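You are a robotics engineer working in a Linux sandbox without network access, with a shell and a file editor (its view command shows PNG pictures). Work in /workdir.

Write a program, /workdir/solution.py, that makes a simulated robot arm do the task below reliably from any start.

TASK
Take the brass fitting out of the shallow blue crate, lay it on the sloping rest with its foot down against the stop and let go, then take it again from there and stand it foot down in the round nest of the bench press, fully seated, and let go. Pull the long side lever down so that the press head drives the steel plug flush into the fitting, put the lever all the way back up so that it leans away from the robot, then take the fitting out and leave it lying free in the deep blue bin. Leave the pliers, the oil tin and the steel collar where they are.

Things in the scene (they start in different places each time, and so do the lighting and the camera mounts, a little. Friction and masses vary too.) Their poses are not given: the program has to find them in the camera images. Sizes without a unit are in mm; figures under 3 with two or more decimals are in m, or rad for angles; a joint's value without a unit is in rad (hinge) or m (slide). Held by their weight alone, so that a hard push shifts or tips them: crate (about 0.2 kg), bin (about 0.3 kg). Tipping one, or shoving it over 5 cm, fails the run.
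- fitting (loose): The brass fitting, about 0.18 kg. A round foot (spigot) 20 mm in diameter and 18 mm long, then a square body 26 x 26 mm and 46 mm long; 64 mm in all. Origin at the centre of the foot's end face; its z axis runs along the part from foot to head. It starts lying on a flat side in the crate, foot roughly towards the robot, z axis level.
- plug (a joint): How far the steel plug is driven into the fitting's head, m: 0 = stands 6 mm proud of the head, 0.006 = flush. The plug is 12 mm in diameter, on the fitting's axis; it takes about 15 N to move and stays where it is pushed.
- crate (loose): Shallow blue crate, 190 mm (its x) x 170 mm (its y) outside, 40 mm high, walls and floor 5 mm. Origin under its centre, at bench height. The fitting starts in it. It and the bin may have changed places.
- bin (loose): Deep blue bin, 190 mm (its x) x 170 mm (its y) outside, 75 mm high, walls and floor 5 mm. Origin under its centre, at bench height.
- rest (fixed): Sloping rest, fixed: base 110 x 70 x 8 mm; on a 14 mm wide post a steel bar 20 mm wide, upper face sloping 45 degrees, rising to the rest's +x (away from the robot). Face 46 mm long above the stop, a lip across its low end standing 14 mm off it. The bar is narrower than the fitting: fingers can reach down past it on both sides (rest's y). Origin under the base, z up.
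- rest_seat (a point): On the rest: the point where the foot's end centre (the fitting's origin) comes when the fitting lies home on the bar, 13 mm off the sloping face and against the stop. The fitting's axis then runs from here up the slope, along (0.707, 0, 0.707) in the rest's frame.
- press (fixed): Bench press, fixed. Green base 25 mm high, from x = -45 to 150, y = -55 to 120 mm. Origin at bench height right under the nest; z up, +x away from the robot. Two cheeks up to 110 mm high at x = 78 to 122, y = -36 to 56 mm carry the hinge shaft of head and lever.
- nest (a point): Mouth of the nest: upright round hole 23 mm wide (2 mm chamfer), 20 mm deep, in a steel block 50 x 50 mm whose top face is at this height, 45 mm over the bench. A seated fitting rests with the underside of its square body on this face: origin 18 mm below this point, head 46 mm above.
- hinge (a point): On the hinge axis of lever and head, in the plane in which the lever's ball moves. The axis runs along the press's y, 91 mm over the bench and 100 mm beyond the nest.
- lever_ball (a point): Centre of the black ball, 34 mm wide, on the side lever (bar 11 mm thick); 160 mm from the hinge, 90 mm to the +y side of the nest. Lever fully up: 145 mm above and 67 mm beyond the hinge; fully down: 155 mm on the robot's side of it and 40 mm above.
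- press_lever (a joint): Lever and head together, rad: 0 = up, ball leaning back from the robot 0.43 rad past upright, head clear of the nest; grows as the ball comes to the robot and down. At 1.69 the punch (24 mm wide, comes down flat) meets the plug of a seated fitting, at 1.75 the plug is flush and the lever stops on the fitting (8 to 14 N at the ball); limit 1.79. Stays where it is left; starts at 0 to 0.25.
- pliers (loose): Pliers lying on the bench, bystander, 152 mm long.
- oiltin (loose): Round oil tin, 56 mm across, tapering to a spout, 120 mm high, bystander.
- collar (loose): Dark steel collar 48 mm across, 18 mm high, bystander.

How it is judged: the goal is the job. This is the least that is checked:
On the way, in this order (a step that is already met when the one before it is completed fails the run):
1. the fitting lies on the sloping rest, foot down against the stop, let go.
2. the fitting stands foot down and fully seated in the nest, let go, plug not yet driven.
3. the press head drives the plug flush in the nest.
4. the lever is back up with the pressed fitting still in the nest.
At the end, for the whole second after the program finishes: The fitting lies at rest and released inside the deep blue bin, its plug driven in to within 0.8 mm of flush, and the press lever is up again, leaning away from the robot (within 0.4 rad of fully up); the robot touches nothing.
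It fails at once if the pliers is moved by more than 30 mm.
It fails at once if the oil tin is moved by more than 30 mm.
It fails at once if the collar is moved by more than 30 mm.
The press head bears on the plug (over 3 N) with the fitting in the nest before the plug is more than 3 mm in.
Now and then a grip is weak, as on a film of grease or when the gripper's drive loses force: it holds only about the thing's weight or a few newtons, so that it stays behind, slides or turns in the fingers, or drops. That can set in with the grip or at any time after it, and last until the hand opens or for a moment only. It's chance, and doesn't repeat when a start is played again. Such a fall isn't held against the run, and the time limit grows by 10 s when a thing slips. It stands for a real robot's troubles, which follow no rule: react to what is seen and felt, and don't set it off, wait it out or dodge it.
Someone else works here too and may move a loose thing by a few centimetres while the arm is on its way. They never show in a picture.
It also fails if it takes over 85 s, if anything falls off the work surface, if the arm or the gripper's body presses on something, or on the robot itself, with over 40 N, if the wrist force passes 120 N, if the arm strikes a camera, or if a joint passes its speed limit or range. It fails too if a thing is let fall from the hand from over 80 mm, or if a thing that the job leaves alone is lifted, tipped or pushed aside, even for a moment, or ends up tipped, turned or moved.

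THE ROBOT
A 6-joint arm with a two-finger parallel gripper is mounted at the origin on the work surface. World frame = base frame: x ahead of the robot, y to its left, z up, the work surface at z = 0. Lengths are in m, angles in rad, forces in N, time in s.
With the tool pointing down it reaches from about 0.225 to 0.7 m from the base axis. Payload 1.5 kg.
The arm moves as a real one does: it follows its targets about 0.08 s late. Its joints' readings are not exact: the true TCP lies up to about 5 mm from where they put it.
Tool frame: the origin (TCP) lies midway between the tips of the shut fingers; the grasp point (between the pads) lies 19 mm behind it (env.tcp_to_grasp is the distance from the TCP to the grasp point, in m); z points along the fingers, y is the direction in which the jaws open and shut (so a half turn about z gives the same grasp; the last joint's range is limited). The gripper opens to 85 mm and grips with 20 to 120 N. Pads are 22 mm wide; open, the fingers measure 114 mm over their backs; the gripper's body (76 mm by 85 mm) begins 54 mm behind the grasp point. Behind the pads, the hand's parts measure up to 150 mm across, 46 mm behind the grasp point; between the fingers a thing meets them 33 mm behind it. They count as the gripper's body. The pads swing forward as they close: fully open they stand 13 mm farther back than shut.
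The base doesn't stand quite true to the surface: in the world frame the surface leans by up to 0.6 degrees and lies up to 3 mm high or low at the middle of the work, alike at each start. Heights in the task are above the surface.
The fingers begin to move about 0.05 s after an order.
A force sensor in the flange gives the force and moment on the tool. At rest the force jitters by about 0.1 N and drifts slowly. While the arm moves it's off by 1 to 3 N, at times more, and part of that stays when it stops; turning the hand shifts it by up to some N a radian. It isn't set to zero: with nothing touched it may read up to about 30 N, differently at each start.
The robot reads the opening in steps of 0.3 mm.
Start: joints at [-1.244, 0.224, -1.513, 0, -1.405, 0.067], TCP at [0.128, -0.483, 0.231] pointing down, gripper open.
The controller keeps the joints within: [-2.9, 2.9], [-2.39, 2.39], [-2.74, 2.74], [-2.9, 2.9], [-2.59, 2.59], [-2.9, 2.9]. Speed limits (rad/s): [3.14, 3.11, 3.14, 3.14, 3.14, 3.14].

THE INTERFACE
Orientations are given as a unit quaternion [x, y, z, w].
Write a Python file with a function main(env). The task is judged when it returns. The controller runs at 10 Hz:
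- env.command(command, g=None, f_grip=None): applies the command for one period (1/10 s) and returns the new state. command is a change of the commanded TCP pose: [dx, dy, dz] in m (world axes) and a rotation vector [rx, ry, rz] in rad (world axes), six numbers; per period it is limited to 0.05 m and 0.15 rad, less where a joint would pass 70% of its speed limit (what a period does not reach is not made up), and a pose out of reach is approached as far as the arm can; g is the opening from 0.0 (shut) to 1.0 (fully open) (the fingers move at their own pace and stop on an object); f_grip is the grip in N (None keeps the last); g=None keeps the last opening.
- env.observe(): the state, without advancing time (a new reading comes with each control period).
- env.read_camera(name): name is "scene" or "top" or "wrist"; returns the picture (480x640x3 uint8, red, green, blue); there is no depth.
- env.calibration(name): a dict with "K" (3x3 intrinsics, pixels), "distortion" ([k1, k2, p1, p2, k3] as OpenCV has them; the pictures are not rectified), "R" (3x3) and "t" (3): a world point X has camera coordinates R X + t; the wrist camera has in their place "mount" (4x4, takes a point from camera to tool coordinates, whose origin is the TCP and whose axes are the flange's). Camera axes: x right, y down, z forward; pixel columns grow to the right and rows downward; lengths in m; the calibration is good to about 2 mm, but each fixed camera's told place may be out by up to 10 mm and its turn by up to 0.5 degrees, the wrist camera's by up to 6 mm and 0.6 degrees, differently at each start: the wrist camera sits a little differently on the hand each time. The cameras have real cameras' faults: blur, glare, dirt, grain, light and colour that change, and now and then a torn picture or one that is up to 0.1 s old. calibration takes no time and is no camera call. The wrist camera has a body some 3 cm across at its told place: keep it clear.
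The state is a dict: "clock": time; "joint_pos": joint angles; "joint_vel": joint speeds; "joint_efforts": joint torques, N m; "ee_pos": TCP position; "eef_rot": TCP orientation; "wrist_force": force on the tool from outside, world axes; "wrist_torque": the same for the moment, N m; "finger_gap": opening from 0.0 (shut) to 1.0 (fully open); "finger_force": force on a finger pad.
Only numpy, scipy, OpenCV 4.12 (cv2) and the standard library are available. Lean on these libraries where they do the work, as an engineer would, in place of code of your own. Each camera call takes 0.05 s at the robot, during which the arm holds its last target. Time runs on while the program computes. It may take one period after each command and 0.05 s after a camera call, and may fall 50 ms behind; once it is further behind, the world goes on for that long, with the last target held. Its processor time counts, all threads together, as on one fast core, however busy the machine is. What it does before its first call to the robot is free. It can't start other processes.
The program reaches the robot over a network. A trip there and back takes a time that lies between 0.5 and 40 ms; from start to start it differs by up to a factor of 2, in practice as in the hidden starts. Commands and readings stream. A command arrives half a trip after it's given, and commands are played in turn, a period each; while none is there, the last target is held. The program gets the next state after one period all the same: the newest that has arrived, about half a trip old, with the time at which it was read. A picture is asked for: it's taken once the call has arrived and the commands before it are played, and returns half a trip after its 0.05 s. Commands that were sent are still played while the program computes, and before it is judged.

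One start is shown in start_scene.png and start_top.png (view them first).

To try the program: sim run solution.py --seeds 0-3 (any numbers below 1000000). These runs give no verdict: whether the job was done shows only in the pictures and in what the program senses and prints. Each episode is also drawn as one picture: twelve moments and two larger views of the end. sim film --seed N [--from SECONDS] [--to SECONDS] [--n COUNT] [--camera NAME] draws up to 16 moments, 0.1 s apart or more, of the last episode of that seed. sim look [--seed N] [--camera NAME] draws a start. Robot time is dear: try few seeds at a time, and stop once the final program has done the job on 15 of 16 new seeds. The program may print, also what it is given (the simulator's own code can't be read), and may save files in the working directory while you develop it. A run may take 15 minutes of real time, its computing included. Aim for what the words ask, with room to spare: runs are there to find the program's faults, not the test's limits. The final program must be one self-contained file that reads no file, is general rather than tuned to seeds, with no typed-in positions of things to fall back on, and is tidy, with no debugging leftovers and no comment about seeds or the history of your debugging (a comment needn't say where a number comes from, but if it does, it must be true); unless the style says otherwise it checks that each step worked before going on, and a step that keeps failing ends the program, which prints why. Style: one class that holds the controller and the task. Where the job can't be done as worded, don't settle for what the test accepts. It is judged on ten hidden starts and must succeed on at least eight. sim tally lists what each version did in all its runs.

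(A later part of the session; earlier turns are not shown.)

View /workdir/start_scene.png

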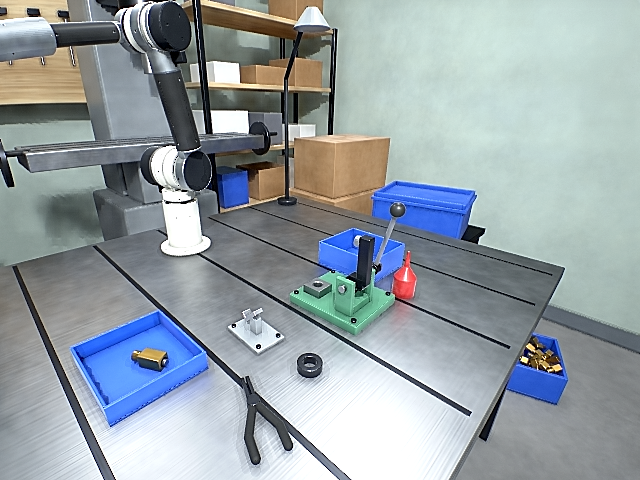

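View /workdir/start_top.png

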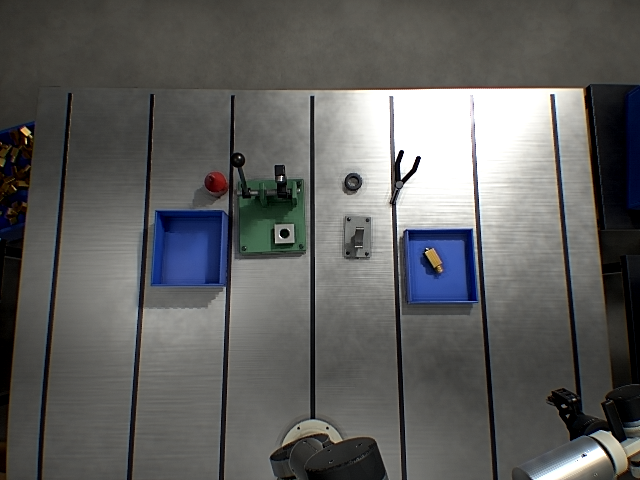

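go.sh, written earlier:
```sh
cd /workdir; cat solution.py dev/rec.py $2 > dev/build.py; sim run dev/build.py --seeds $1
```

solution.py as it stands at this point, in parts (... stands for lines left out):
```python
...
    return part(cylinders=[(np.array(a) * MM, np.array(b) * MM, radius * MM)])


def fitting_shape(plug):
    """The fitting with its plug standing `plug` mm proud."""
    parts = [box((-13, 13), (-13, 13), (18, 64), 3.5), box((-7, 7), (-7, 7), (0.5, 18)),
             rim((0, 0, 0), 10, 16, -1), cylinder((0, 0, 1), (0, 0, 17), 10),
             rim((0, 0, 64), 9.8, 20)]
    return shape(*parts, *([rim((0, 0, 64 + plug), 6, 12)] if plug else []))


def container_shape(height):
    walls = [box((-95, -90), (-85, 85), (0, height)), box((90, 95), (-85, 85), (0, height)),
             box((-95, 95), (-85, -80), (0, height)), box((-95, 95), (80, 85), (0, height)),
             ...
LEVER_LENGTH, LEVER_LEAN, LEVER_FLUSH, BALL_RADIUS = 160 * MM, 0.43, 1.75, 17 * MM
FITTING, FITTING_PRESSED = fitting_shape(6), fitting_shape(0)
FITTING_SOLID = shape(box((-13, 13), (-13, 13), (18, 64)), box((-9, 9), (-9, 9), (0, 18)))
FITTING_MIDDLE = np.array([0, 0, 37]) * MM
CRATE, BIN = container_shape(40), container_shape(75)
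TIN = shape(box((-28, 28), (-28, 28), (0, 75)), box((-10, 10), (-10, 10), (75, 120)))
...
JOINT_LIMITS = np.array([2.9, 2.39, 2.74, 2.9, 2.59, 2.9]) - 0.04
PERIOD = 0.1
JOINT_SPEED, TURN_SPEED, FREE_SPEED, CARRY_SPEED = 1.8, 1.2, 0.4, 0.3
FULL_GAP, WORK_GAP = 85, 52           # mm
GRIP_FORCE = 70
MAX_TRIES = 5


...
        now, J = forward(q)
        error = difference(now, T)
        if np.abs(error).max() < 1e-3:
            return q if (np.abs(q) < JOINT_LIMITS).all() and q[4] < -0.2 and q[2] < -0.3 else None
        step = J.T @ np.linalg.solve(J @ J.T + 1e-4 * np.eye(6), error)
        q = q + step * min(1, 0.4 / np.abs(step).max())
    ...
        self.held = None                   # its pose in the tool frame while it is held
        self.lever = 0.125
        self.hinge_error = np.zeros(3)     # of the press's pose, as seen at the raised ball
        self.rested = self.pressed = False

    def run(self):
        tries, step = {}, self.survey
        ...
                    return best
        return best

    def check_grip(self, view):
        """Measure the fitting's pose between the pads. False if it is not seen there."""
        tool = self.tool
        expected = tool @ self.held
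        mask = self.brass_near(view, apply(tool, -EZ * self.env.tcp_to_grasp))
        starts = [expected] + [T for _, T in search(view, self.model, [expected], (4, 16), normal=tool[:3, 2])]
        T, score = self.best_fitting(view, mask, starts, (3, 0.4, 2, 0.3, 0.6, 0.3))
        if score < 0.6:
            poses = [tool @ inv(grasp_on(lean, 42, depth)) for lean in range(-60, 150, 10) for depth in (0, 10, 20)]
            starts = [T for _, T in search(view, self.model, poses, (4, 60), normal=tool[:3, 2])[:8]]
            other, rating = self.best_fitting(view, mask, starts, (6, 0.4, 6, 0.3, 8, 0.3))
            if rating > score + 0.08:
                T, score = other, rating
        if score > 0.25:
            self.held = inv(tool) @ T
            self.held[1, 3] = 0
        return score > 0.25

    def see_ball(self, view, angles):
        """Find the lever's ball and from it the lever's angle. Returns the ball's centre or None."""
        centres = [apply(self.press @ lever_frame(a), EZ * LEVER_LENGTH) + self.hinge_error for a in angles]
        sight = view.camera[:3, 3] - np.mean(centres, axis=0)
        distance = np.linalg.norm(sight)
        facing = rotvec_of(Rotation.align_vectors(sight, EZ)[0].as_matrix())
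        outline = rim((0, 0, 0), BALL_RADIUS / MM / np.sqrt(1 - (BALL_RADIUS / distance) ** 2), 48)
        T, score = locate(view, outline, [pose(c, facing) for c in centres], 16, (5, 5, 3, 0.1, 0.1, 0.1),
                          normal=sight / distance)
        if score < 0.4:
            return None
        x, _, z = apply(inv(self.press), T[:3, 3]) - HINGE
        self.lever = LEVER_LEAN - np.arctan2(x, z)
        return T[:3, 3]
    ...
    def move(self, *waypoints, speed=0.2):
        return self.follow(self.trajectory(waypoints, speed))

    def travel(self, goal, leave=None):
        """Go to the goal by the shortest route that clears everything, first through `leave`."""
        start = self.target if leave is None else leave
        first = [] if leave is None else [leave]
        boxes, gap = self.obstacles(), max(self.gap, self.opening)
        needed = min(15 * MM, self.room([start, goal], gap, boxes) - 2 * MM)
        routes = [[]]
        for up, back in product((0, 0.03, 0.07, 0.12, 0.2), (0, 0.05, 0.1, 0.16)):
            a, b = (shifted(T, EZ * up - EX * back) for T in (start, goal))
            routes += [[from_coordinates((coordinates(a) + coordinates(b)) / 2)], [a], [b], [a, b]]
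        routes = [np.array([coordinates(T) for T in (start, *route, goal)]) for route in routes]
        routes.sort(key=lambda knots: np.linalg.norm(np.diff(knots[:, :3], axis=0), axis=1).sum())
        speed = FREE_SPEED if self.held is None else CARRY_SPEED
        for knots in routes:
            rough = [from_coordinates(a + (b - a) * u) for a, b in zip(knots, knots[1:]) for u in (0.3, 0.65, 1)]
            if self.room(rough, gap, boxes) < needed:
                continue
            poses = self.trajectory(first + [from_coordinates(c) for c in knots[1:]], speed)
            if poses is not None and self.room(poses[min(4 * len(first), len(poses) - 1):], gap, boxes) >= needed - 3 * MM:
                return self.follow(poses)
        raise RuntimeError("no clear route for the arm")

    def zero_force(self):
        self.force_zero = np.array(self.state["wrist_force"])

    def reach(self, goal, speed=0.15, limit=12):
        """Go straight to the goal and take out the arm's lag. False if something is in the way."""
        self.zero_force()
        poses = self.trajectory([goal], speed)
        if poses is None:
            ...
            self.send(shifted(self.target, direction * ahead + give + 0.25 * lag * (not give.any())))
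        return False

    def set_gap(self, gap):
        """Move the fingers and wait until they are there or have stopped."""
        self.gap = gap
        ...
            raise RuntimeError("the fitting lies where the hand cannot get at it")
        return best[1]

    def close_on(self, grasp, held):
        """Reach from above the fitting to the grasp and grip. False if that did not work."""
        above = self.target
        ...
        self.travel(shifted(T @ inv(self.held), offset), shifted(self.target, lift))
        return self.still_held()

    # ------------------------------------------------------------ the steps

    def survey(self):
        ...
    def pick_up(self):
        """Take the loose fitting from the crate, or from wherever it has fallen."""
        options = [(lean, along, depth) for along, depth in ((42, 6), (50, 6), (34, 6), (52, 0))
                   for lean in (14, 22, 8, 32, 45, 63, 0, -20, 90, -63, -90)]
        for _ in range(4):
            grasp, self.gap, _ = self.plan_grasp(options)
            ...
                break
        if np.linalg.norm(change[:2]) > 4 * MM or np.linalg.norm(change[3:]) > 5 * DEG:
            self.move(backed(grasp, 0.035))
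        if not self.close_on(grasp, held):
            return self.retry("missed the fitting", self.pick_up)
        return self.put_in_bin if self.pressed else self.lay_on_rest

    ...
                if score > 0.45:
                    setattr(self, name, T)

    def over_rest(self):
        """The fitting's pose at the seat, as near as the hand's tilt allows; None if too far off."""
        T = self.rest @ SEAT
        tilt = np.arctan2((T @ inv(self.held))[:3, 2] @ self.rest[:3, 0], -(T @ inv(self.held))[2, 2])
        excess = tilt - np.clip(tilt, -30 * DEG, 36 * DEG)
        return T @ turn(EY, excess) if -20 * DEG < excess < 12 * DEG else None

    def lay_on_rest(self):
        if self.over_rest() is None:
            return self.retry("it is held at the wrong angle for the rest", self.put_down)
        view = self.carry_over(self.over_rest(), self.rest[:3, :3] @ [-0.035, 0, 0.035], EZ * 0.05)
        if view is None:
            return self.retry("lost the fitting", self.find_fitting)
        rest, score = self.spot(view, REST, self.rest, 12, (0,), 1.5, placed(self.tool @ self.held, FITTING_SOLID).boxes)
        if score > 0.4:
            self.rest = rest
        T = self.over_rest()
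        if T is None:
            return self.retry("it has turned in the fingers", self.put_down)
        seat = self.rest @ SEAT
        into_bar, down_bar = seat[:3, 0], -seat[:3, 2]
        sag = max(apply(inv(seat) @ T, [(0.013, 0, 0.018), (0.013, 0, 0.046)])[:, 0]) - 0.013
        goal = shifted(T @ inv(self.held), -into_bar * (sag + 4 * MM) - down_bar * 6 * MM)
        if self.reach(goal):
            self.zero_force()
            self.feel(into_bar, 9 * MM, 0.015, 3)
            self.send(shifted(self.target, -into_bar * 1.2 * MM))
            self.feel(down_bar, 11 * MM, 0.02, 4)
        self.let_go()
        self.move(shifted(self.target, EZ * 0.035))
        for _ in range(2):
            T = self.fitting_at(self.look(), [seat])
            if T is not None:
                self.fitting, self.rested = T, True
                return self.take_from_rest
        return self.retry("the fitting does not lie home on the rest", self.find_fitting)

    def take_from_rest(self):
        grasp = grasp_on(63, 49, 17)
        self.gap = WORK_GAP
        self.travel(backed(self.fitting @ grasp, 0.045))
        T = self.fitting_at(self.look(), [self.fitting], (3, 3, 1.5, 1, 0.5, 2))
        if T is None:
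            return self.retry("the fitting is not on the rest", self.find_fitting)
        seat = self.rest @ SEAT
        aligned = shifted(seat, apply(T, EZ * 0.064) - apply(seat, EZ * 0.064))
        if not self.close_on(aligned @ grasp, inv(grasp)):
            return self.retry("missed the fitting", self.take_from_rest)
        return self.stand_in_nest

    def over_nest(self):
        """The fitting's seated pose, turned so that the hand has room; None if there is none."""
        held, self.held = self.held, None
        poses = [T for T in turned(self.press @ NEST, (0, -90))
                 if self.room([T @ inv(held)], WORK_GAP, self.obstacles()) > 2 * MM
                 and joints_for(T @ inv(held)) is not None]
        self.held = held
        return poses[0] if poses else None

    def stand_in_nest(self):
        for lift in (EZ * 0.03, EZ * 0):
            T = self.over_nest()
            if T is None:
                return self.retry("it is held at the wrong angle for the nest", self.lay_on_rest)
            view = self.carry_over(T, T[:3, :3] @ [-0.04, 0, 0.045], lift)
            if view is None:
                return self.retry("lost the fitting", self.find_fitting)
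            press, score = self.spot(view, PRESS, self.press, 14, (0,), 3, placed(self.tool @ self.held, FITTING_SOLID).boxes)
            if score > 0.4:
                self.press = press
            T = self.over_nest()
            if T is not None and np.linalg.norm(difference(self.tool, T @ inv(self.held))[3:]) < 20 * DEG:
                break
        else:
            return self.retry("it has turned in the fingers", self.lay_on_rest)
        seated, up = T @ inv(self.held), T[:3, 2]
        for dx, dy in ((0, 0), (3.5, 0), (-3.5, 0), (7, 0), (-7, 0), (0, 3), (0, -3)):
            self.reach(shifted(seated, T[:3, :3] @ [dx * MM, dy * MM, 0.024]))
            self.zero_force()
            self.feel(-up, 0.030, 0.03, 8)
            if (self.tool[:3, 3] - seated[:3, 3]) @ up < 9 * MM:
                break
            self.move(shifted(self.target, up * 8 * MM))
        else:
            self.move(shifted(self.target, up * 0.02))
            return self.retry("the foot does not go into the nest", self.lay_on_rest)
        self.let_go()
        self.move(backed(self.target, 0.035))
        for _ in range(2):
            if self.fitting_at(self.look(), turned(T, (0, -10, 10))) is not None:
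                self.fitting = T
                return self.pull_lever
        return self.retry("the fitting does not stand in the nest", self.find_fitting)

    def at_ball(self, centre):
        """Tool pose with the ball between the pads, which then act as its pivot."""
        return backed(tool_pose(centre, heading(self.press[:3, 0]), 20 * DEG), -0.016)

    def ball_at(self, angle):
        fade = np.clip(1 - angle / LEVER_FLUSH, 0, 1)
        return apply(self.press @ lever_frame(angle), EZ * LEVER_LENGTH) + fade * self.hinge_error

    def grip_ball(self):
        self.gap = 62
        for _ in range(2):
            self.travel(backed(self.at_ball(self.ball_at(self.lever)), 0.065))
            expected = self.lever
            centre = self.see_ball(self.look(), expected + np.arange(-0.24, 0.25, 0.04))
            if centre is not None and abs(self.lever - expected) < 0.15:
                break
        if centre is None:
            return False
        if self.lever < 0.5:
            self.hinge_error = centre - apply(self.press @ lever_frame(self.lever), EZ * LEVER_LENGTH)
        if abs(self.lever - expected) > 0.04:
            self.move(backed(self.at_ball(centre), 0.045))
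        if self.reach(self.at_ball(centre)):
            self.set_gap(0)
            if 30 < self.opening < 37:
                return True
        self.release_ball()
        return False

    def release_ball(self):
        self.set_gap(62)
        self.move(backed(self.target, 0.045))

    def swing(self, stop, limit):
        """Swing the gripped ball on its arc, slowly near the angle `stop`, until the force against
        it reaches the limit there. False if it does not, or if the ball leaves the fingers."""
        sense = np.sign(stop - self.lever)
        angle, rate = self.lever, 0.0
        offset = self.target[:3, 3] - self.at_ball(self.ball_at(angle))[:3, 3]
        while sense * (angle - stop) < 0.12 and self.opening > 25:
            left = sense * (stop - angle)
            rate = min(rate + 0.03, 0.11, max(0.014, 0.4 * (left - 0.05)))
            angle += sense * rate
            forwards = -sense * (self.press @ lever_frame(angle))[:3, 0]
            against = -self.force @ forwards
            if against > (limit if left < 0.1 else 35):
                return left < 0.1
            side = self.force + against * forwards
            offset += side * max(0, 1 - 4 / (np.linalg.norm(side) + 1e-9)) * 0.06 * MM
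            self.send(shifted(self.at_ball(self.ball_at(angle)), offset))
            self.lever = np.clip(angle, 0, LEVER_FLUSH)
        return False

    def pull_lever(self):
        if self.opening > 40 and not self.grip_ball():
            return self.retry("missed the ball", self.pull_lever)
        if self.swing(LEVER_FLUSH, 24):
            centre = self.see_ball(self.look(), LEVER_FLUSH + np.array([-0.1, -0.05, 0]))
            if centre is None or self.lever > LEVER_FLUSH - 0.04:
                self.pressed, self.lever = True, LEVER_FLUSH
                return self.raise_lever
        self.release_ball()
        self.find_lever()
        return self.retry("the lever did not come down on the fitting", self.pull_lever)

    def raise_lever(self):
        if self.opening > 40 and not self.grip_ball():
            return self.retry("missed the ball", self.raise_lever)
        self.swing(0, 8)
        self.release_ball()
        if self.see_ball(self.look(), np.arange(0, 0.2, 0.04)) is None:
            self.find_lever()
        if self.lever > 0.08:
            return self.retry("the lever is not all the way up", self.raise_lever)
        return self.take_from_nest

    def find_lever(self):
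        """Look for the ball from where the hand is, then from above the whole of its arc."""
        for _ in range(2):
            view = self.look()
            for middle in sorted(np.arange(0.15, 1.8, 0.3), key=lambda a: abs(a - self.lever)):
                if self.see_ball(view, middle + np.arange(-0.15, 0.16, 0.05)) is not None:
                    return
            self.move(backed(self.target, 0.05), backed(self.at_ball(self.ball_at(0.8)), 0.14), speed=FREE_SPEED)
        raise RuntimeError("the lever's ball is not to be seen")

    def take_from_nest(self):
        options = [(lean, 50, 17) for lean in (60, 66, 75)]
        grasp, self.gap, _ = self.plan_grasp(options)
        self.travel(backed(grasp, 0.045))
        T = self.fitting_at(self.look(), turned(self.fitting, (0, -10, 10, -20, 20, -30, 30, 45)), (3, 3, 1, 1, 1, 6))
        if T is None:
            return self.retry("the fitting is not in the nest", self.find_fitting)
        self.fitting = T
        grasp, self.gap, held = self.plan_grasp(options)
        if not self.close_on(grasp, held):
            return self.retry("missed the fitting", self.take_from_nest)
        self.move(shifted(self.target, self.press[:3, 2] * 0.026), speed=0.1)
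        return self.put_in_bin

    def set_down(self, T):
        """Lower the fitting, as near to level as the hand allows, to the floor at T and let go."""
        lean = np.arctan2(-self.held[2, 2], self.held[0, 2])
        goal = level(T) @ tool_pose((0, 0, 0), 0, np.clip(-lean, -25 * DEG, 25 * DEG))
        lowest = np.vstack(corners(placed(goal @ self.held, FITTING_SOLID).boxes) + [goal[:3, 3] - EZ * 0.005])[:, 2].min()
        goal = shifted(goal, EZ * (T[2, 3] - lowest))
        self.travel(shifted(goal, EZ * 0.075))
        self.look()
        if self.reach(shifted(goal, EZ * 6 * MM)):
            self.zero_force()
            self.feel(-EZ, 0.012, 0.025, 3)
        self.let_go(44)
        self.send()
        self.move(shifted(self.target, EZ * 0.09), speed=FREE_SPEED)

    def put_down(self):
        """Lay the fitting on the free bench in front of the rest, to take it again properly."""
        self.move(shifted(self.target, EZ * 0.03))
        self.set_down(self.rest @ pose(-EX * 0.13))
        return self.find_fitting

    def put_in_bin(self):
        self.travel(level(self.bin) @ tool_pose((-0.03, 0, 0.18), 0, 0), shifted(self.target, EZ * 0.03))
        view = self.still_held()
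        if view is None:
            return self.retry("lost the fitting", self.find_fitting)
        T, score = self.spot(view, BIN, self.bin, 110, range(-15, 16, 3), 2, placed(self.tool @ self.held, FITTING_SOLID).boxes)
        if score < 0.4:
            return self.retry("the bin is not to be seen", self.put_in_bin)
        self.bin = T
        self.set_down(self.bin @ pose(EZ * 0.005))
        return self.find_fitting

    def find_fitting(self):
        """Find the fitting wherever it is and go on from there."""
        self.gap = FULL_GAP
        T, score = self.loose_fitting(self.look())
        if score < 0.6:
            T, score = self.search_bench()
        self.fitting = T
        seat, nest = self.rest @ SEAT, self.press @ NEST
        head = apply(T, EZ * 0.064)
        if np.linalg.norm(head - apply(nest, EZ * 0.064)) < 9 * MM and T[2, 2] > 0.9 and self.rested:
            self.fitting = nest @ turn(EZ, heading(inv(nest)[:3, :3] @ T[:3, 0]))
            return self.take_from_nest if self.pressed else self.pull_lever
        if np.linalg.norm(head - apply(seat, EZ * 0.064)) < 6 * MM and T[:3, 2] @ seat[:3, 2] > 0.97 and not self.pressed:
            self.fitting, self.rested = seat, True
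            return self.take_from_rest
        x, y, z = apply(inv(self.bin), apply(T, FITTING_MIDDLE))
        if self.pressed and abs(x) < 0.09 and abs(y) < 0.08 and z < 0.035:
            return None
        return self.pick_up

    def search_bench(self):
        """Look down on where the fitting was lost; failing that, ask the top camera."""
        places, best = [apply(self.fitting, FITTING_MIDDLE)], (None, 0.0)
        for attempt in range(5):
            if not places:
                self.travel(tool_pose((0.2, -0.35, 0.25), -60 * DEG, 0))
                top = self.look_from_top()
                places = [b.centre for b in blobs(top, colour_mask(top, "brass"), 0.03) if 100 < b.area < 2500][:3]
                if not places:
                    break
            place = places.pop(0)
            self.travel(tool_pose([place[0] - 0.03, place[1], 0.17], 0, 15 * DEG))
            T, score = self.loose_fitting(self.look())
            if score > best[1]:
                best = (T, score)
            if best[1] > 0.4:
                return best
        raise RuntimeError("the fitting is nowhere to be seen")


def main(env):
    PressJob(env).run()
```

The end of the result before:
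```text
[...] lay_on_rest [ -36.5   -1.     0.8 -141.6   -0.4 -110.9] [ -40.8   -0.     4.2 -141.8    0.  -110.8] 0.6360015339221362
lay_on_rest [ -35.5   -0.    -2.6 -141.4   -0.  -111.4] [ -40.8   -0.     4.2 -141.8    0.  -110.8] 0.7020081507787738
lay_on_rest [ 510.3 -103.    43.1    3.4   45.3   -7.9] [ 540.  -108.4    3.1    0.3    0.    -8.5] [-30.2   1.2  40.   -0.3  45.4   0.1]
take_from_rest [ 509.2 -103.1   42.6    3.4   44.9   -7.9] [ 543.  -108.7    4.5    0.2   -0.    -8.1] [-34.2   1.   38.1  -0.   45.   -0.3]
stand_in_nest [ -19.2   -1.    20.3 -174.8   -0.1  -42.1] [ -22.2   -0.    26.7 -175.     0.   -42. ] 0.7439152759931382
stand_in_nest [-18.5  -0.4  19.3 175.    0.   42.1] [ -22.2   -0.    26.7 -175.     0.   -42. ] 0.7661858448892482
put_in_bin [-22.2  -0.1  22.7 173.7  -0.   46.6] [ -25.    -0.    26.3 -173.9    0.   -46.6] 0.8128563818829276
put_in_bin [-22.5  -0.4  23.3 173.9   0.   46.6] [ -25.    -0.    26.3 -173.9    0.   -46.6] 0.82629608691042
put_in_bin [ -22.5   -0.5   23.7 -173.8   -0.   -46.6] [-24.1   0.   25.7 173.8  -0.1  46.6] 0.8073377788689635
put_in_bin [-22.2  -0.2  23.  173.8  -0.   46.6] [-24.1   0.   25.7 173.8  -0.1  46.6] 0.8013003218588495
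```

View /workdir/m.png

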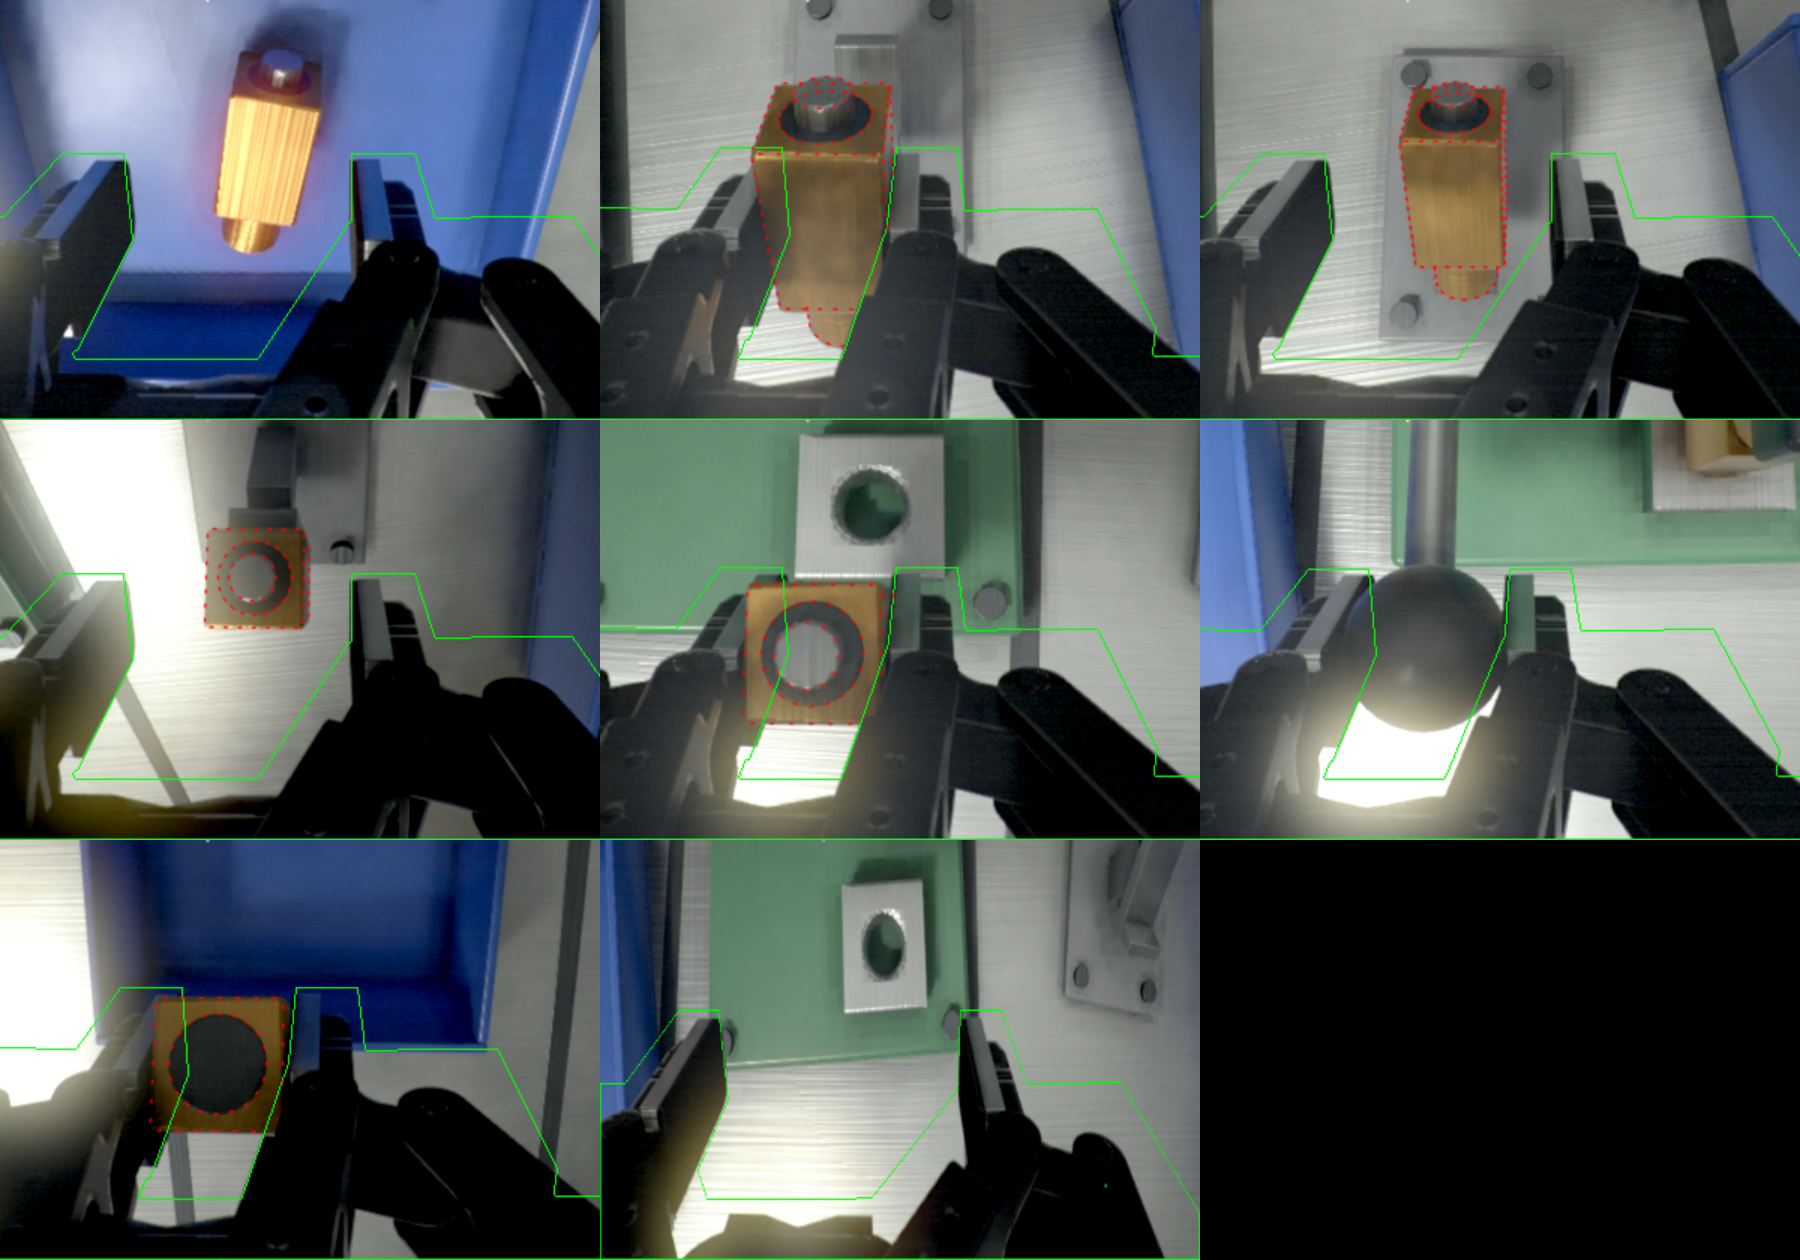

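```bash
cd /workdir; python3 - <<'E'
s=open('solution.py').read()
def rep(a,b,new):
    global s
    i=s.index(a);j=s.index(b,i);s=s[:i]+new+s[j:]
def sub(a,b):
    global s
    assert a in s,a
    s=s.replace(a,b)
rep("def fitting_shape","def container_shape",'''def fitting_shape(plug):
    """The fitting as it looks (its edges are a little rounded), the plug `plug` mm proud."""
    return shape(box((-12.8, 12.8), (-12.8, 12.8), (18.2, 63.8), 3.5), box((-7, 7), (-7, 7), (0.5, 18)),
                 rim((0, 0, 0), 9.9, 16, -1), cylinder((0, 0, 1), (0, 0, 17), 9.9),
                 rim((0, 0, 64), 9.6, 20), *([rim((0, 0, 64 + plug), 5.9, 12)] if plug else []))


''')
sub("FITTING_MIDDLE = np.array([0, 0, 37]) * MM","FITTING_MIDDLE, FITTING_HEAD = EZ * 37 * MM, EZ * 64 * MM")
s=s.replace("EZ * 0.064","FITTING_HEAD")
sub("q[4] < -0.2","q[4] < -0.12")
sub("""        self.rested = self.pressed = False
""","""        self.ball_give = None              # while the ball is gripped: yield in the lever's frame
        self.nest_misses = 0
        self.rested = self.pressed = False
""")
rep("    def check_grip","    def see_ball",'''    def check_grip(self, view):
        """Measure the fitting's pose between the pads. False if it is not seen there."""
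        tool, expected = self.tool, self.tool @ self.held
        mask = self.brass_near(view, apply(tool, -EZ * self.env.tcp_to_grasp))
        starts = [expected, search(view, self.model, [expected], (4, 16), normal=tool[:3, 2])[0][1]]
        T, score = self.best_fitting(view, mask, starts, (3, 0.6, 3, 0.3, 0.3, 0.3))
        if score < 0.55 or self.head_shift(view, inv(tool) @ T, self.held) > 4:
            poses = [tool @ inv(grasp_on(lean, 42, depth))
                     for lean in range(-60, 180, 10) for depth in (-8, 2, 12, 22)]
            starts = [T] + [P for _, P in search(view, self.model, poses, (4, 70), normal=tool[:3, 2])[:10]]
            other, rating = self.best_fitting(view, mask, starts, (6, 0.6, 6, 0.3, 10, 0.3))
            if rating > score + 0.04:
                T, score = other, rating
        if score > 0.25:
            self.held = inv(tool) @ T
            self.held[1, 3] = 0
        return score > 0.25

    def head_shift(self, view, a, b):
        """Pixels, along the pads, between the fitting's head at two poses in the hand."""
        return np.ptp(project(view, [apply(self.tool @ T, FITTING_HEAD) for T in (a, b)])[:, 1])

''')
sub("""        if score < 0.4:
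            return None
        x, _, z""","""        if score < 0.5:
            return None
        x, _, z""")
rep("    def travel","    def zero_force",'''    def travel(self, goal, leave=None):
        """Go to the goal by the shortest route that clears everything, first through `leave`."""
        start, first = (self.target, []) if leave is None else (leave, [leave])
        boxes, gap = self.obstacles(), max(self.gap, self.opening)

        def margins(poses):
            """Room for the hand, and for a fitting that swings down between the pads."""
            hanging = np.array([apply(T, -EZ * self.env.tcp_to_grasp) - EZ * 0.05 for T in poses])
            return np.array([self.room(poses, gap, boxes), 1 if self.held is None else clearance(hanging, boxes)])

        needed = np.minimum(15 * MM, margins([start, goal]) - 2 * MM)
        routes = [[]]
        for up, back in product((0, 0.03, 0.07, 0.12, 0.2), (0, 0.05, 0.1, 0.16)):
            a, b = (shifted(T, EZ * up - EX * back) for T in (start, goal))
            routes += [[from_coordinates((coordinates(a) + coordinates(b)) / 2)], [a], [b], [a, b]]
        routes = [np.array([coordinates(T) for T in (start, *route, goal)]) for route in routes]
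        routes.sort(key=lambda knots: np.linalg.norm(np.diff(knots[:, :3], axis=0), axis=1).sum())
        for knots in routes:
            rough = [from_coordinates(a + (b - a) * u) for a, b in zip(knots, knots[1:]) for u in (0.3, 0.65, 1)]
            if (margins(rough) < needed).any():
                continue
            poses = self.trajectory(first + [from_coordinates(c) for c in knots[1:]],
                                    FREE_SPEED if self.held is None else CARRY_SPEED)
            if poses is not None and (margins(poses[5 * len(first):] + [goal]) >= needed - 3 * MM).all():
                return self.follow(poses)
        raise RuntimeError("no clear route for the arm")

''')
rep("    def reach","    def set_gap",'''    def reach(self, goal, speed=0.08, limit=9):
        """Go straight to the goal and take out the arm's lag. False if something is in the way."""
        self.zero_force()
        poses = self.trajectory([goal], speed)
        if poses is None:
            return False
        for T in poses + [None] * 6:
            if T is None:
                error = difference(self.tool, goal)[:3]
                if np.linalg.norm(error) < 0.8 * MM:
                    break
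                still = np.abs(self.state["joint_vel"]).max() < 0.04
                T = shifted(self.target, error * 0.5 * still)
            self.send(T)
            if np.linalg.norm(self.force) > limit:
                self.send(self.tool)
                return False
        return True

    def feel(self, aim, direction, stages, limit):
        """Creep along the line through `aim`, giving way to sideways forces, until the force against
        the motion reaches the limit. `stages` lists (up to where, mm past `aim`; speed, mm/s).
        Returns how many mm past `aim` it stopped."""
        aim = aim.copy()
        for _ in range(80):
            lag = aim - self.tool[:3, 3]
            past, against = -lag @ direction / MM, -self.force @ direction
            speed = next((v for end, v in stages if past < end), None)
            if against > limit or speed is None or self.opening < 8:
                break
            give = self.beyond(self.force + against * direction, 2.5) * 0.05 * MM
            aim += give
            steer = give if give.any() else 0.15 * (lag + past * MM * direction)
            self.send(shifted(self.target, direction * speed * MM * PERIOD + steer))
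        self.send(shifted(self.target, direction * (difference(self.target, self.tool)[:3] @ direction)))
        return past

    @staticmethod
    def beyond(force, deadband):
        return force * max(0, 1 - deadband / (np.linalg.norm(force) + 1e-9))

''')
rep("    def close_on","    # ------------------------------------------------------------ the steps",'''    def grip(self, width):
        """Close the fingers. True if they hold something about `width` mm wide, and firmly."""
        self.set_gap(0)
        if self.state["finger_force"] < GRIP_FORCE / 2:
            self.send()
        return -4.5 < self.opening - width < 3 and self.state["finger_force"] > GRIP_FORCE / 3

    def close_on(self, grasp, held):
        """Reach from above the fitting to the grasp and grip. False if that did not work."""
        above, gap = self.target, self.gap
        if self.reach(grasp) and self.grip(26):
            self.held = held
            if self.check_grip(self.look()):
                return True
            self.held = None
        self.set_gap(gap)
        self.move(above)
        return False

    def still_held(self):
        """Look at the grip. Returns the view unless the fingers have shut on nothing."""
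        for _ in range(2):
            view = self.look()
            if self.opening < 8:
                self.fitting, self.held = self.tool @ self.held, None
                return None
            if self.check_grip(view):
                break
        return view

    def spot_past_fitting(self, view, model, T, reach, yaws, height):
        """Find a thing while the fitting is held; keep the pose T if the picture is no good."""
        found, score = self.spot(view, model, T, reach, yaws, height, placed(self.tool @ self.held, FITTING_SOLID).boxes)
        return found if score > 0.45 else T

''')
sub("""        if not self.close_on(grasp, held):
            return self.retry("missed the fitting", self.pick_up)""","""        if not self.close_on(grasp, held):
            return self.retry("no grip on the fitting", self.pick_up)""")
sub("for lean in (14, 22, 8, 32, 45, 63, 0, -20, 90, -63, -90)]","for lean in (14, 22, 8, 32, 45, 63, 0, -20, 90, 120, 166, -63, -90)]")
rep("    def over_rest","def main",'''    def over_rest(self):
        """The fitting's pose at the seat, as near as the hand's tilt allows; None if too far off."""
        tilt = 45 * DEG - self.lean()
        excess = tilt - np.clip(tilt, -28 * DEG, 32 * DEG)
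        return self.rest @ SEAT @ turn(EY, excess) if -18 * DEG < excess < 12 * DEG else None

    def lean(self):
        """By how much the held fitting's axis rises when the hand is upright."""
        return np.arctan2(-self.held[2, 2], self.held[0, 2])

    def lay_on_rest(self):
        lift = shifted(self.target, EZ * 0.06)
        for _ in range(3):
            T = self.over_rest()
            if T is None:
                return self.retry("it is held at the wrong angle for the rest", self.put_down)
            self.travel(shifted(T @ inv(self.held), self.rest[:3, :3] @ [-0.035, 0, 0.04]), lift)
            lean, view, lift = self.lean(), self.still_held(), None
            if view is None:
                return self.retry("lost the fitting", self.find_fitting)
            if abs(self.lean() - lean) < 10 * DEG and self.over_rest() is not None:
                break
        else:
            return self.retry("it keeps turning in the fingers", self.put_down)
        self.rest = self.spot_past_fitting(view, REST, self.rest, 12, (0,), 1.5)
        T, seat = self.over_rest(), self.rest @ SEAT
        into_bar, down_bar = seat[:3, 0], -seat[:3, 2]
        sag = max(apply(inv(seat) @ T, [(0.013, 0, 0.018), (0.013, 0, 0.046)])[:, 0]) - 0.013
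        on_bar = shifted(T @ inv(self.held), -into_bar * sag - down_bar * 6 * MM)
        if self.reach(shifted(on_bar, -into_bar * 5 * MM)):
            self.zero_force()
            self.feel(on_bar[:3, 3], into_bar, [(5, 7)], 2.5)
            self.feel(self.tool[:3, 3] - into_bar * 0.7 * MM, down_bar, [(11, 8)], 5)
        self.let_go()
        self.move(shifted(self.target, EZ * 0.035))
        for _ in range(2):
            if self.lies_home(self.look()):
                return self.take_from_rest
        return self.retry("the fitting does not lie home on the rest", self.find_fitting)

    def lies_home(self, view):
        """Seen from above, does the fitting lie on the bar with its foot at the stop?"""
        T = self.fitting_at(view, [self.rest @ SEAT], (0.7, 3, 4, 2, 1, 2))
        if T is None:
            return False
        rest, score = self.spot(view, REST, self.rest, 8, (0,), 1, placed(T, FITTING_SOLID).boxes)
        error = apply(inv(rest if score > 0.45 else self.rest), T[:3, 3]) - SEAT[:3, 3]
        if np.abs(error[:2]).max() > 3.5 * MM:
            return False
        self.fitting, self.rested = T, True
        return True

    def take_from_rest(self):
        grasp = grasp_on(63, 49, 17)
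        self.gap = WORK_GAP
        self.travel(backed(self.fitting @ grasp, 0.045))
        T = self.fitting_at(self.look(), [self.fitting], (3, 3, 2, 1, 0.5, 2))
        if T is None:
            return self.retry("the fitting is not on the rest", self.find_fitting)
        seat = self.rest @ SEAT
        aligned = shifted(seat, apply(T, FITTING_HEAD) - apply(seat, FITTING_HEAD))
        if not self.close_on(aligned @ grasp, inv(grasp)):
            return self.retry("no grip on the fitting", self.take_from_rest)
        self.nest_misses = 0
        return self.stand_in_nest if self.rested else self.lay_on_rest

    def stand_in_nest(self):
        """Seen from its head end the fitting's tilt cannot be measured, only trusted from the rest:
        if it has moved in the fingers since, it goes back there."""
        as_gripped = self.held
        self.travel(shifted(self.press @ NEST @ inv(self.held), self.press[:3, :3] @ [-0.035, 0, 0.048]),
                    shifted(self.target, EZ * 0.03))
        for dx, dy in ((0, 0), (3, 0), (-3, 0), (0, 3), (0, -3)):
            view = self.still_held()
            if view is None:
                return self.retry("lost the fitting", self.find_fitting)
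            turned_by = np.linalg.norm(difference(as_gripped, self.held)[3:])
            if self.head_shift(view, as_gripped, self.held) > 3 or turned_by > 4 * DEG:
                return self.retry("the fitting has moved in the fingers", self.lay_on_rest)
            if dx == dy == 0:
                self.press = self.spot_past_fitting(view, PRESS, self.press, 14, (0,), 3)
            nest, up = self.press @ NEST, self.press[:3, 2]
            seated = nest @ pose((dx * MM, dy * MM, 0)) @ inv(self.held)
            self.reach(shifted(seated, up * 0.04), speed=0.15)
            self.zero_force()
            if self.feel(seated[:3, 3], -up, [(-26, 28), (-13, 12), (-7, 20), (5, 8)], 7) > -8:
                break
            self.move(shifted(self.target, up * 0.02))
        else:
            return self.retry("the foot does not go into the nest", self.lay_on_rest)
        self.let_go()
        self.move(backed(self.target, 0.035))
        for _ in range(2):
            if self.fitting_at(self.look(), turned(nest, (0, -10, 10))) is not None:
                self.fitting = nest
                return self.pull_lever
        return self.retry("the fitting does not stand in the nest", self.find_fitting)

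    def at_ball(self, centre):
        """Tool pose with the ball between the pads, which then act as its pivot."""
        return backed(tool_pose(centre, heading(self.press[:3, 0]), 20 * DEG), -0.017)

    def ball_at(self, angle):
        fade = np.clip(1 - angle / LEVER_FLUSH, 0, 1)
        return apply(self.press @ lever_frame(angle), EZ * LEVER_LENGTH) + fade * self.hinge_error

    def grip_ball(self):
        self.gap = BALL_GAP
        for _ in range(2):
            expected = self.lever
            self.travel(backed(self.at_ball(self.ball_at(expected)), 0.065))
            centre = self.see_ball(self.look(), expected + np.arange(-0.2, 0.21, 0.04))
            if centre is None:
                self.find_lever()
            elif abs(self.lever - expected) < 0.16:
                break
        else:
            return False
        if self.lever < 0.5:
            self.hinge_error = centre - apply(self.press @ lever_frame(self.lever), EZ * LEVER_LENGTH)
        if abs(self.lever - expected) > 0.04:
            self.move(backed(self.at_ball(centre), 0.045))
        if self.reach(self.at_ball(centre), speed=0.12) and self.grip(34):
            self.ball_give = (centre - self.ball_at(self.lever)) @ (self.press @ lever_frame(self.lever))[:3, :3]
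            return True
        self.release_ball()
        return False

    def release_ball(self):
        self.ball_give = None
        self.set_gap(BALL_GAP)
        self.move(backed(self.target, 0.045))

    def ball_is_gripped(self):
        return self.opening > 28 and self.state["finger_force"] > GRIP_FORCE / 3

    def swing(self, end, top_rate, limit):
        """Swing the gripped ball on its arc towards an angle, at up to `top_rate` rad a period, giving
        way to forces across the arc. True if a force of `limit` against the motion stops it."""
        sense, rate = np.sign(end - self.lever), 0.0
        while sense * (end - self.lever) > 0 and self.ball_is_gripped():
            force = self.force @ (self.press @ lever_frame(self.lever))[:3, :3]
            if sense * force[0] > limit:
                return True
            self.ball_give += self.beyond(force * [0, 1, 1], 4) * 0.035 * MM
            rate = min(rate + 0.01, top_rate, 0.008 + 0.3 * abs(end - self.lever))
            self.lever += sense * rate
            give = (self.press @ lever_frame(self.lever))[:3, :3] @ self.ball_give
            self.send(self.at_ball(self.ball_at(self.lever) + give))
        return False

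    def ball_stays_put(self):
        """Does the ball still sit in the middle of the pads?"""
        view, angle = self.look(), self.lever
        centre = self.see_ball(view, angle + np.array([-0.1, -0.05, 0]))
        self.lever = angle
        pivot = backed(self.tool, 0.017)[:3, 3]
        return self.ball_is_gripped() and (centre is None or np.linalg.norm(centre - pivot) < 8 * MM)

    def pull_lever(self):
        if not self.grip_ball():
            return self.retry("no grip on the ball", self.pull_lever)
        near = LEVER_FLUSH - 0.12
        blocked = self.lever < near and self.swing(near, 0.075, 40)
        if not blocked and self.ball_stays_put():
            blocked = self.swing(LEVER_FLUSH + 0.06, 0.007, PRESS_FORCE)
        if blocked:
            self.pressed = self.lever > LEVER_FLUSH - 0.03
            return self.raise_lever if self.pressed else self.retry("the lever stops too early", self.raise_lever)
        self.release_ball()
        self.find_lever()
        return self.retry("the ball slipped", self.pull_lever)

    def raise_lever(self):
        if self.ball_give is None and not self.grip_ball():
            return self.retry("no grip on the ball", self.raise_lever)
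        if self.lever < 0.06 or not self.swing(0.06, 0.075, 40):
            self.swing(-0.07, 0.009, 13)
        self.release_ball()
        self.find_lever()
        if self.lever > 0.07:
            return self.retry("the lever is not all the way up", self.raise_lever)
        return self.take_from_nest if self.pressed else self.find_fitting

    def find_lever(self):
        """Look for the ball from where the hand is, then from above the whole of its arc."""
        for _ in range(3):
            view = self.look()
            for middle in sorted(np.arange(0.05, 1.8, 0.28), key=lambda a: abs(a - self.lever)):
                if self.see_ball(view, middle + np.arange(-0.15, 0.16, 0.05)) is not None:
                    return
            overview = backed(self.at_ball(self.ball_at(0.8)), 0.13)
            self.move(shifted(self.target, EZ * max(0, overview[2, 3] - self.target[2, 3])), overview, speed=FREE_SPEED)
        raise RuntimeError("the lever's ball is not to be seen")

    def take_from_nest(self):
        options = [(lean, 50, 17) for lean in (60, 66, 75)]
        grasp, self.gap, _ = self.plan_grasp(options)
        self.travel(backed(grasp, 0.045))
        T = self.fitting_at(self.look(), turned(self.fitting, range(0, 90, 10)), (3, 3, 1, 0.3, 0.3, 6))
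        if T is None:
            return self.retry("the fitting is not in the nest", self.find_fitting)
        self.fitting = T
        grasp, self.gap, held = self.plan_grasp(options)
        if not self.close_on(grasp, held):
            return self.retry("no grip on the fitting", self.take_from_nest)
        self.move(shifted(self.target, self.press[:3, 2] * 0.026), speed=0.04)
        return self.put_in_bin

    def lowered(self, floor):
        """Tool pose that brings the fitting down to the pose `floor`, as near to level as it can."""
        tilt = min(np.arange(-25, 26) * DEG, key=lambda t: abs(np.sin(self.lean() + t)))
        goal = level(floor) @ tool_pose((0, 0, 0), 0, tilt)
        points = corners(placed(goal @ self.held, FITTING_SOLID).boxes) + [goal[:3, 3] - EZ * 6 * MM]
        return shifted(goal, EZ * (floor[2, 3] - np.vstack(points)[:, 2].min()))

    def set_down(self, goal):
        if self.reach(shifted(goal, EZ * 7 * MM), speed=0.12):
            self.zero_force()
            self.feel(goal[:3, 3], -EZ, [(3, 10)], 2.5)
        self.let_go(44)
        self.move(shifted(self.target, EZ * 0.09))

    def put_down(self):
        """Lay the fitting on the free bench in front of the rest, to take it again properly."""
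        goal = self.lowered(self.rest @ pose(-EX * 0.14, EZ * (1.6 if abs(self.lean()) > 130 * DEG else 0)))
        self.travel(shifted(goal, EZ * 0.06), shifted(self.target, EZ * 0.03))
        if self.still_held() is not None:
            self.set_down(self.lowered(pose(goal[:3, 3] * [1, 1, 0] + EZ * self.rest[2, 3]) @ turn(EZ, heading(goal[:3, 0]))))
        return self.find_fitting

    def put_in_bin(self):
        self.travel(level(self.bin) @ tool_pose((-0.03, 0, 0.18), 0, 0), shifted(self.target, EZ * 0.04))
        for _ in range(4):
            view = self.still_held()
            if view is None:
                return self.retry("lost the fitting", self.find_fitting)
            self.bin = self.spot_past_fitting(view, BIN, self.bin, 120, range(-15, 16, 3), 2)
            goal = self.lowered(self.bin @ pose(EZ * 5 * MM))
            change = difference(self.tool, shifted(goal, EZ * 0.095))
            if np.linalg.norm(change[:2]) < 8 * MM and np.linalg.norm(change[3:]) < 8 * DEG:
                break
            self.travel(shifted(goal, EZ * 0.095))
        self.set_down(goal)
        T, score = self.loose_fitting(self.look())
        return None if score > 0.45 and self.lies_in_bin(T) else self.find_fitting

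    def lies_in_bin(self, T):
        x, y, z = apply(inv(self.bin), apply(T, FITTING_MIDDLE))
        return abs(x) < 0.09 and abs(y) < 0.08 and z < 0.036

    def find_fitting(self):
        """Find the fitting wherever it is and go on from there."""
        self.let_go(max(self.gap, 40))
        self.move(shifted(self.target, EZ * 0.03))
        self.fitting = T = self.search_bench()
        seat, nest = self.rest @ SEAT, self.press @ NEST
        head = apply(T, FITTING_HEAD)
        if self.pressed and self.lies_in_bin(T):
            return None
        if self.rested and np.linalg.norm(head - apply(nest, FITTING_HEAD)) < 9 * MM and T[2, 2] > 0.95:
            self.fitting = nest @ turn(EZ, heading(inv(nest)[:3, :3] @ T[:3, 0]))
            return self.take_from_nest if self.pressed else self.pull_lever
        if not self.pressed and np.linalg.norm(head - apply(seat, FITTING_HEAD)) < 10 * MM and T[:3, 2] @ seat[:3, 2] > 0.95:
            if not self.lies_home(self.look()):
                self.fitting = shifted(seat, head - apply(seat, FITTING_HEAD))
            return self.take_from_rest
        return self.pick_up

    def search_bench(self):
        """Look down on where the fitting was lost; failing that, ask the top camera."""
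        places = [apply(self.fitting, FITTING_MIDDLE)]
        for _ in range(6):
            if not places:
                self.travel(tool_pose((0.15, -0.45, 0.25), -70 * DEG, 0))
                top = self.look_from_top()
                places = [b.centre for b in blobs(top, colour_mask(top, "brass"), 0.03) if 100 < b.area < 2500][:3]
                if not places:
                    break
            place = places.pop(0)
            self.travel(self.viewpoint(place))
            view = self.look()
            T, score = self.loose_fitting(view)
            if T is not None:
                middle = apply(T, FITTING_MIDDLE)
                if np.linalg.norm((middle - place)[:2]) > 0.04:
                    places.insert(0, middle)
                elif score > 0.35:
                    return T
        raise RuntimeError("the fitting is nowhere to be seen")

    def viewpoint(self, place):
        """A pose with room for the hand from which the wrist camera looks down on the place."""
        for height, back in product((0.14, 0.2, 0.26), (0.025, 0.06)):
            T = tool_pose((place[0] - back, place[1], height), 0, 18 * DEG)
            if self.room([T], self.gap, self.obstacles()) > 15 * MM and joints_for(T) is not None:
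                return T
        raise RuntimeError("the fitting is out of reach")


''')
sub("        self.nest_misses = 0\n        self.rested = self","        self.rested = self")
sub("        self.nest_misses = 0\n","")
sub("FULL_GAP, WORK_GAP = 85, 52           # mm\nGRIP_FORCE = 70","FULL_GAP, BALL_GAP, WORK_GAP = 85, 62, 52    # mm\nGRIP_FORCE = 70\nPRESS_FORCE = 28    # at the ball: twice the most that the plug needs")
sub("MAX_TRIES = 5","MAX_TRIES = 6")
open('solution.py','w').write(s)
E
cat >> dev/rec.py <<'E'
E
bash dev/go.sh 2-5
```

```text
seed 2: ran (47.8 s, 0.82 s of it while the program computed)
  peaks (forces smoothed over 0.04 s; joint_speed as a share of its limit): {'wrist_N': 39.16, 'joint_speed': 0.55}; upsets: ['bin was moved 19 mm at 27.9 s']
  printed:
      0.0 s  survey
      2.6 s  pick_up
      6.1 s  lay_on_rest
     11.6 s  take_from_rest
     14.3 s  stand_in_nest
     20.1 s  pull_lever
     29.3 s    the ball slipped
     29.3 s  pull_lever
     31.6 s  raise_lever
     36.7 s  take_from_nest
     40.6 s  put_in_bin
     46.4 s  done: the pressed fitting lies in the bin
    log 3 16555
seed 3: stopped at 105.01 s: out of time (105.01 s, 3.64 s of it while the program computed)
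  peaks (forces smoothed over 0.04 s; joint_speed as a share of its limit): {'wrist_N': 39.17, 'joint_speed': 0.56}; upsets: ['bin was moved 25 mm at 1.3 s']
  printed:
      0.0 s  survey
      2.5 s  pick_up
      6.2 s  lay_on_rest
     12.8 s  take_from_rest
     15.5 s  stand_in_nest
     16.9 s    the fitting has moved in the fingers
     16.9 s  lay_on_rest
     23.2 s    the fitting does not lie home on the rest
     23.2 s  find_fitting
     25.1 s  pick_up
     35.5 s    no grip on the fitting
     35.5 s  pick_up
     36.0 s    the fitting is not where it was
     36.0 s  find_fitting
     40.0 s  pick_up
     48.9 s  lay_on_rest
     48.9 s    it is held at the wrong angle for the rest
     48.9 s  put_down
     53.6 s  find_fitting
     54.9 s  pick_up
     57.8 s  lay_on_rest
     63.9 s  take_from_rest
     66.6 s  stand_in_nest
     72.4 s  pull_lever
     81.7 s    the ball slipped
     81.7 s  pull_lever
     84.1 s  raise_lever
     89.1 s  take_from_nest
     93.1 s  put_in_bin
     93.8 s    lost the fitting
     93.8 s  find_fitting
     95.5 s  take_from_nest
     99.1 s  put_in_bin
seed 4: ran (58.15 s, 2.17 s of it while the program computed)
  peaks (forces smoothed over 0.04 s; joint_speed as a share of its limit): {'wrist_N': 45.76, 'joint_speed': 0.55}
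  printed:
      0.0 s  survey
      2.6 s  pick_up
      4.0 s    the fitting is not where it was
      4.0 s  find_fitting
      6.2 s  pick_up
      7.5 s    the fitting is not where it was
      7.5 s  find_fitting
      9.7 s  pick_up
     13.2 s  lay_on_rest
     18.7 s  take_from_rest
     21.5 s  stand_in_nest
     27.3 s  pull_lever
     36.7 s    the ball slipped
     36.7 s  pull_lever
     40.1 s    the ball slipped
     40.1 s  pull_lever
     42.4 s  raise_lever
     47.5 s  take_from_nest
     51.4 s  put_in_bin
     56.8 s  done: the pressed fitting lies in the bin
    log 5 9707
seed 5: ran (50.23 s, 0.83 s of it while the program computed)
  peaks (forces smoothed over 0.04 s; joint_speed as a share of its limit): {'wrist_N': 46.31, 'joint_speed': 0.54}
  printed:
      0.0 s  survey
      2.6 s  pick_up
      6.1 s  lay_on_rest
     13.1 s  take_from_rest
     15.9 s  stand_in_nest
     21.5 s  pull_lever
     31.1 s    the ball slipped
     31.1 s  pull_lever
     33.5 s  raise_lever
     38.5 s  take_from_nest
     42.5 s  put_in_bin
     48.9 s  done: the pressed fitting lies in the bin
    log 4 4075
seed 2 drawn, picture: /workdir/pics/film_9_2.png
seed 3 drawn, picture: /workdir/pics/film_9_3.png
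seed 4 drawn, picture: /workdir/pics/film_9_4.png
seed 5 drawn, picture: /workdir/pics/film_9_5.png
4 run
```

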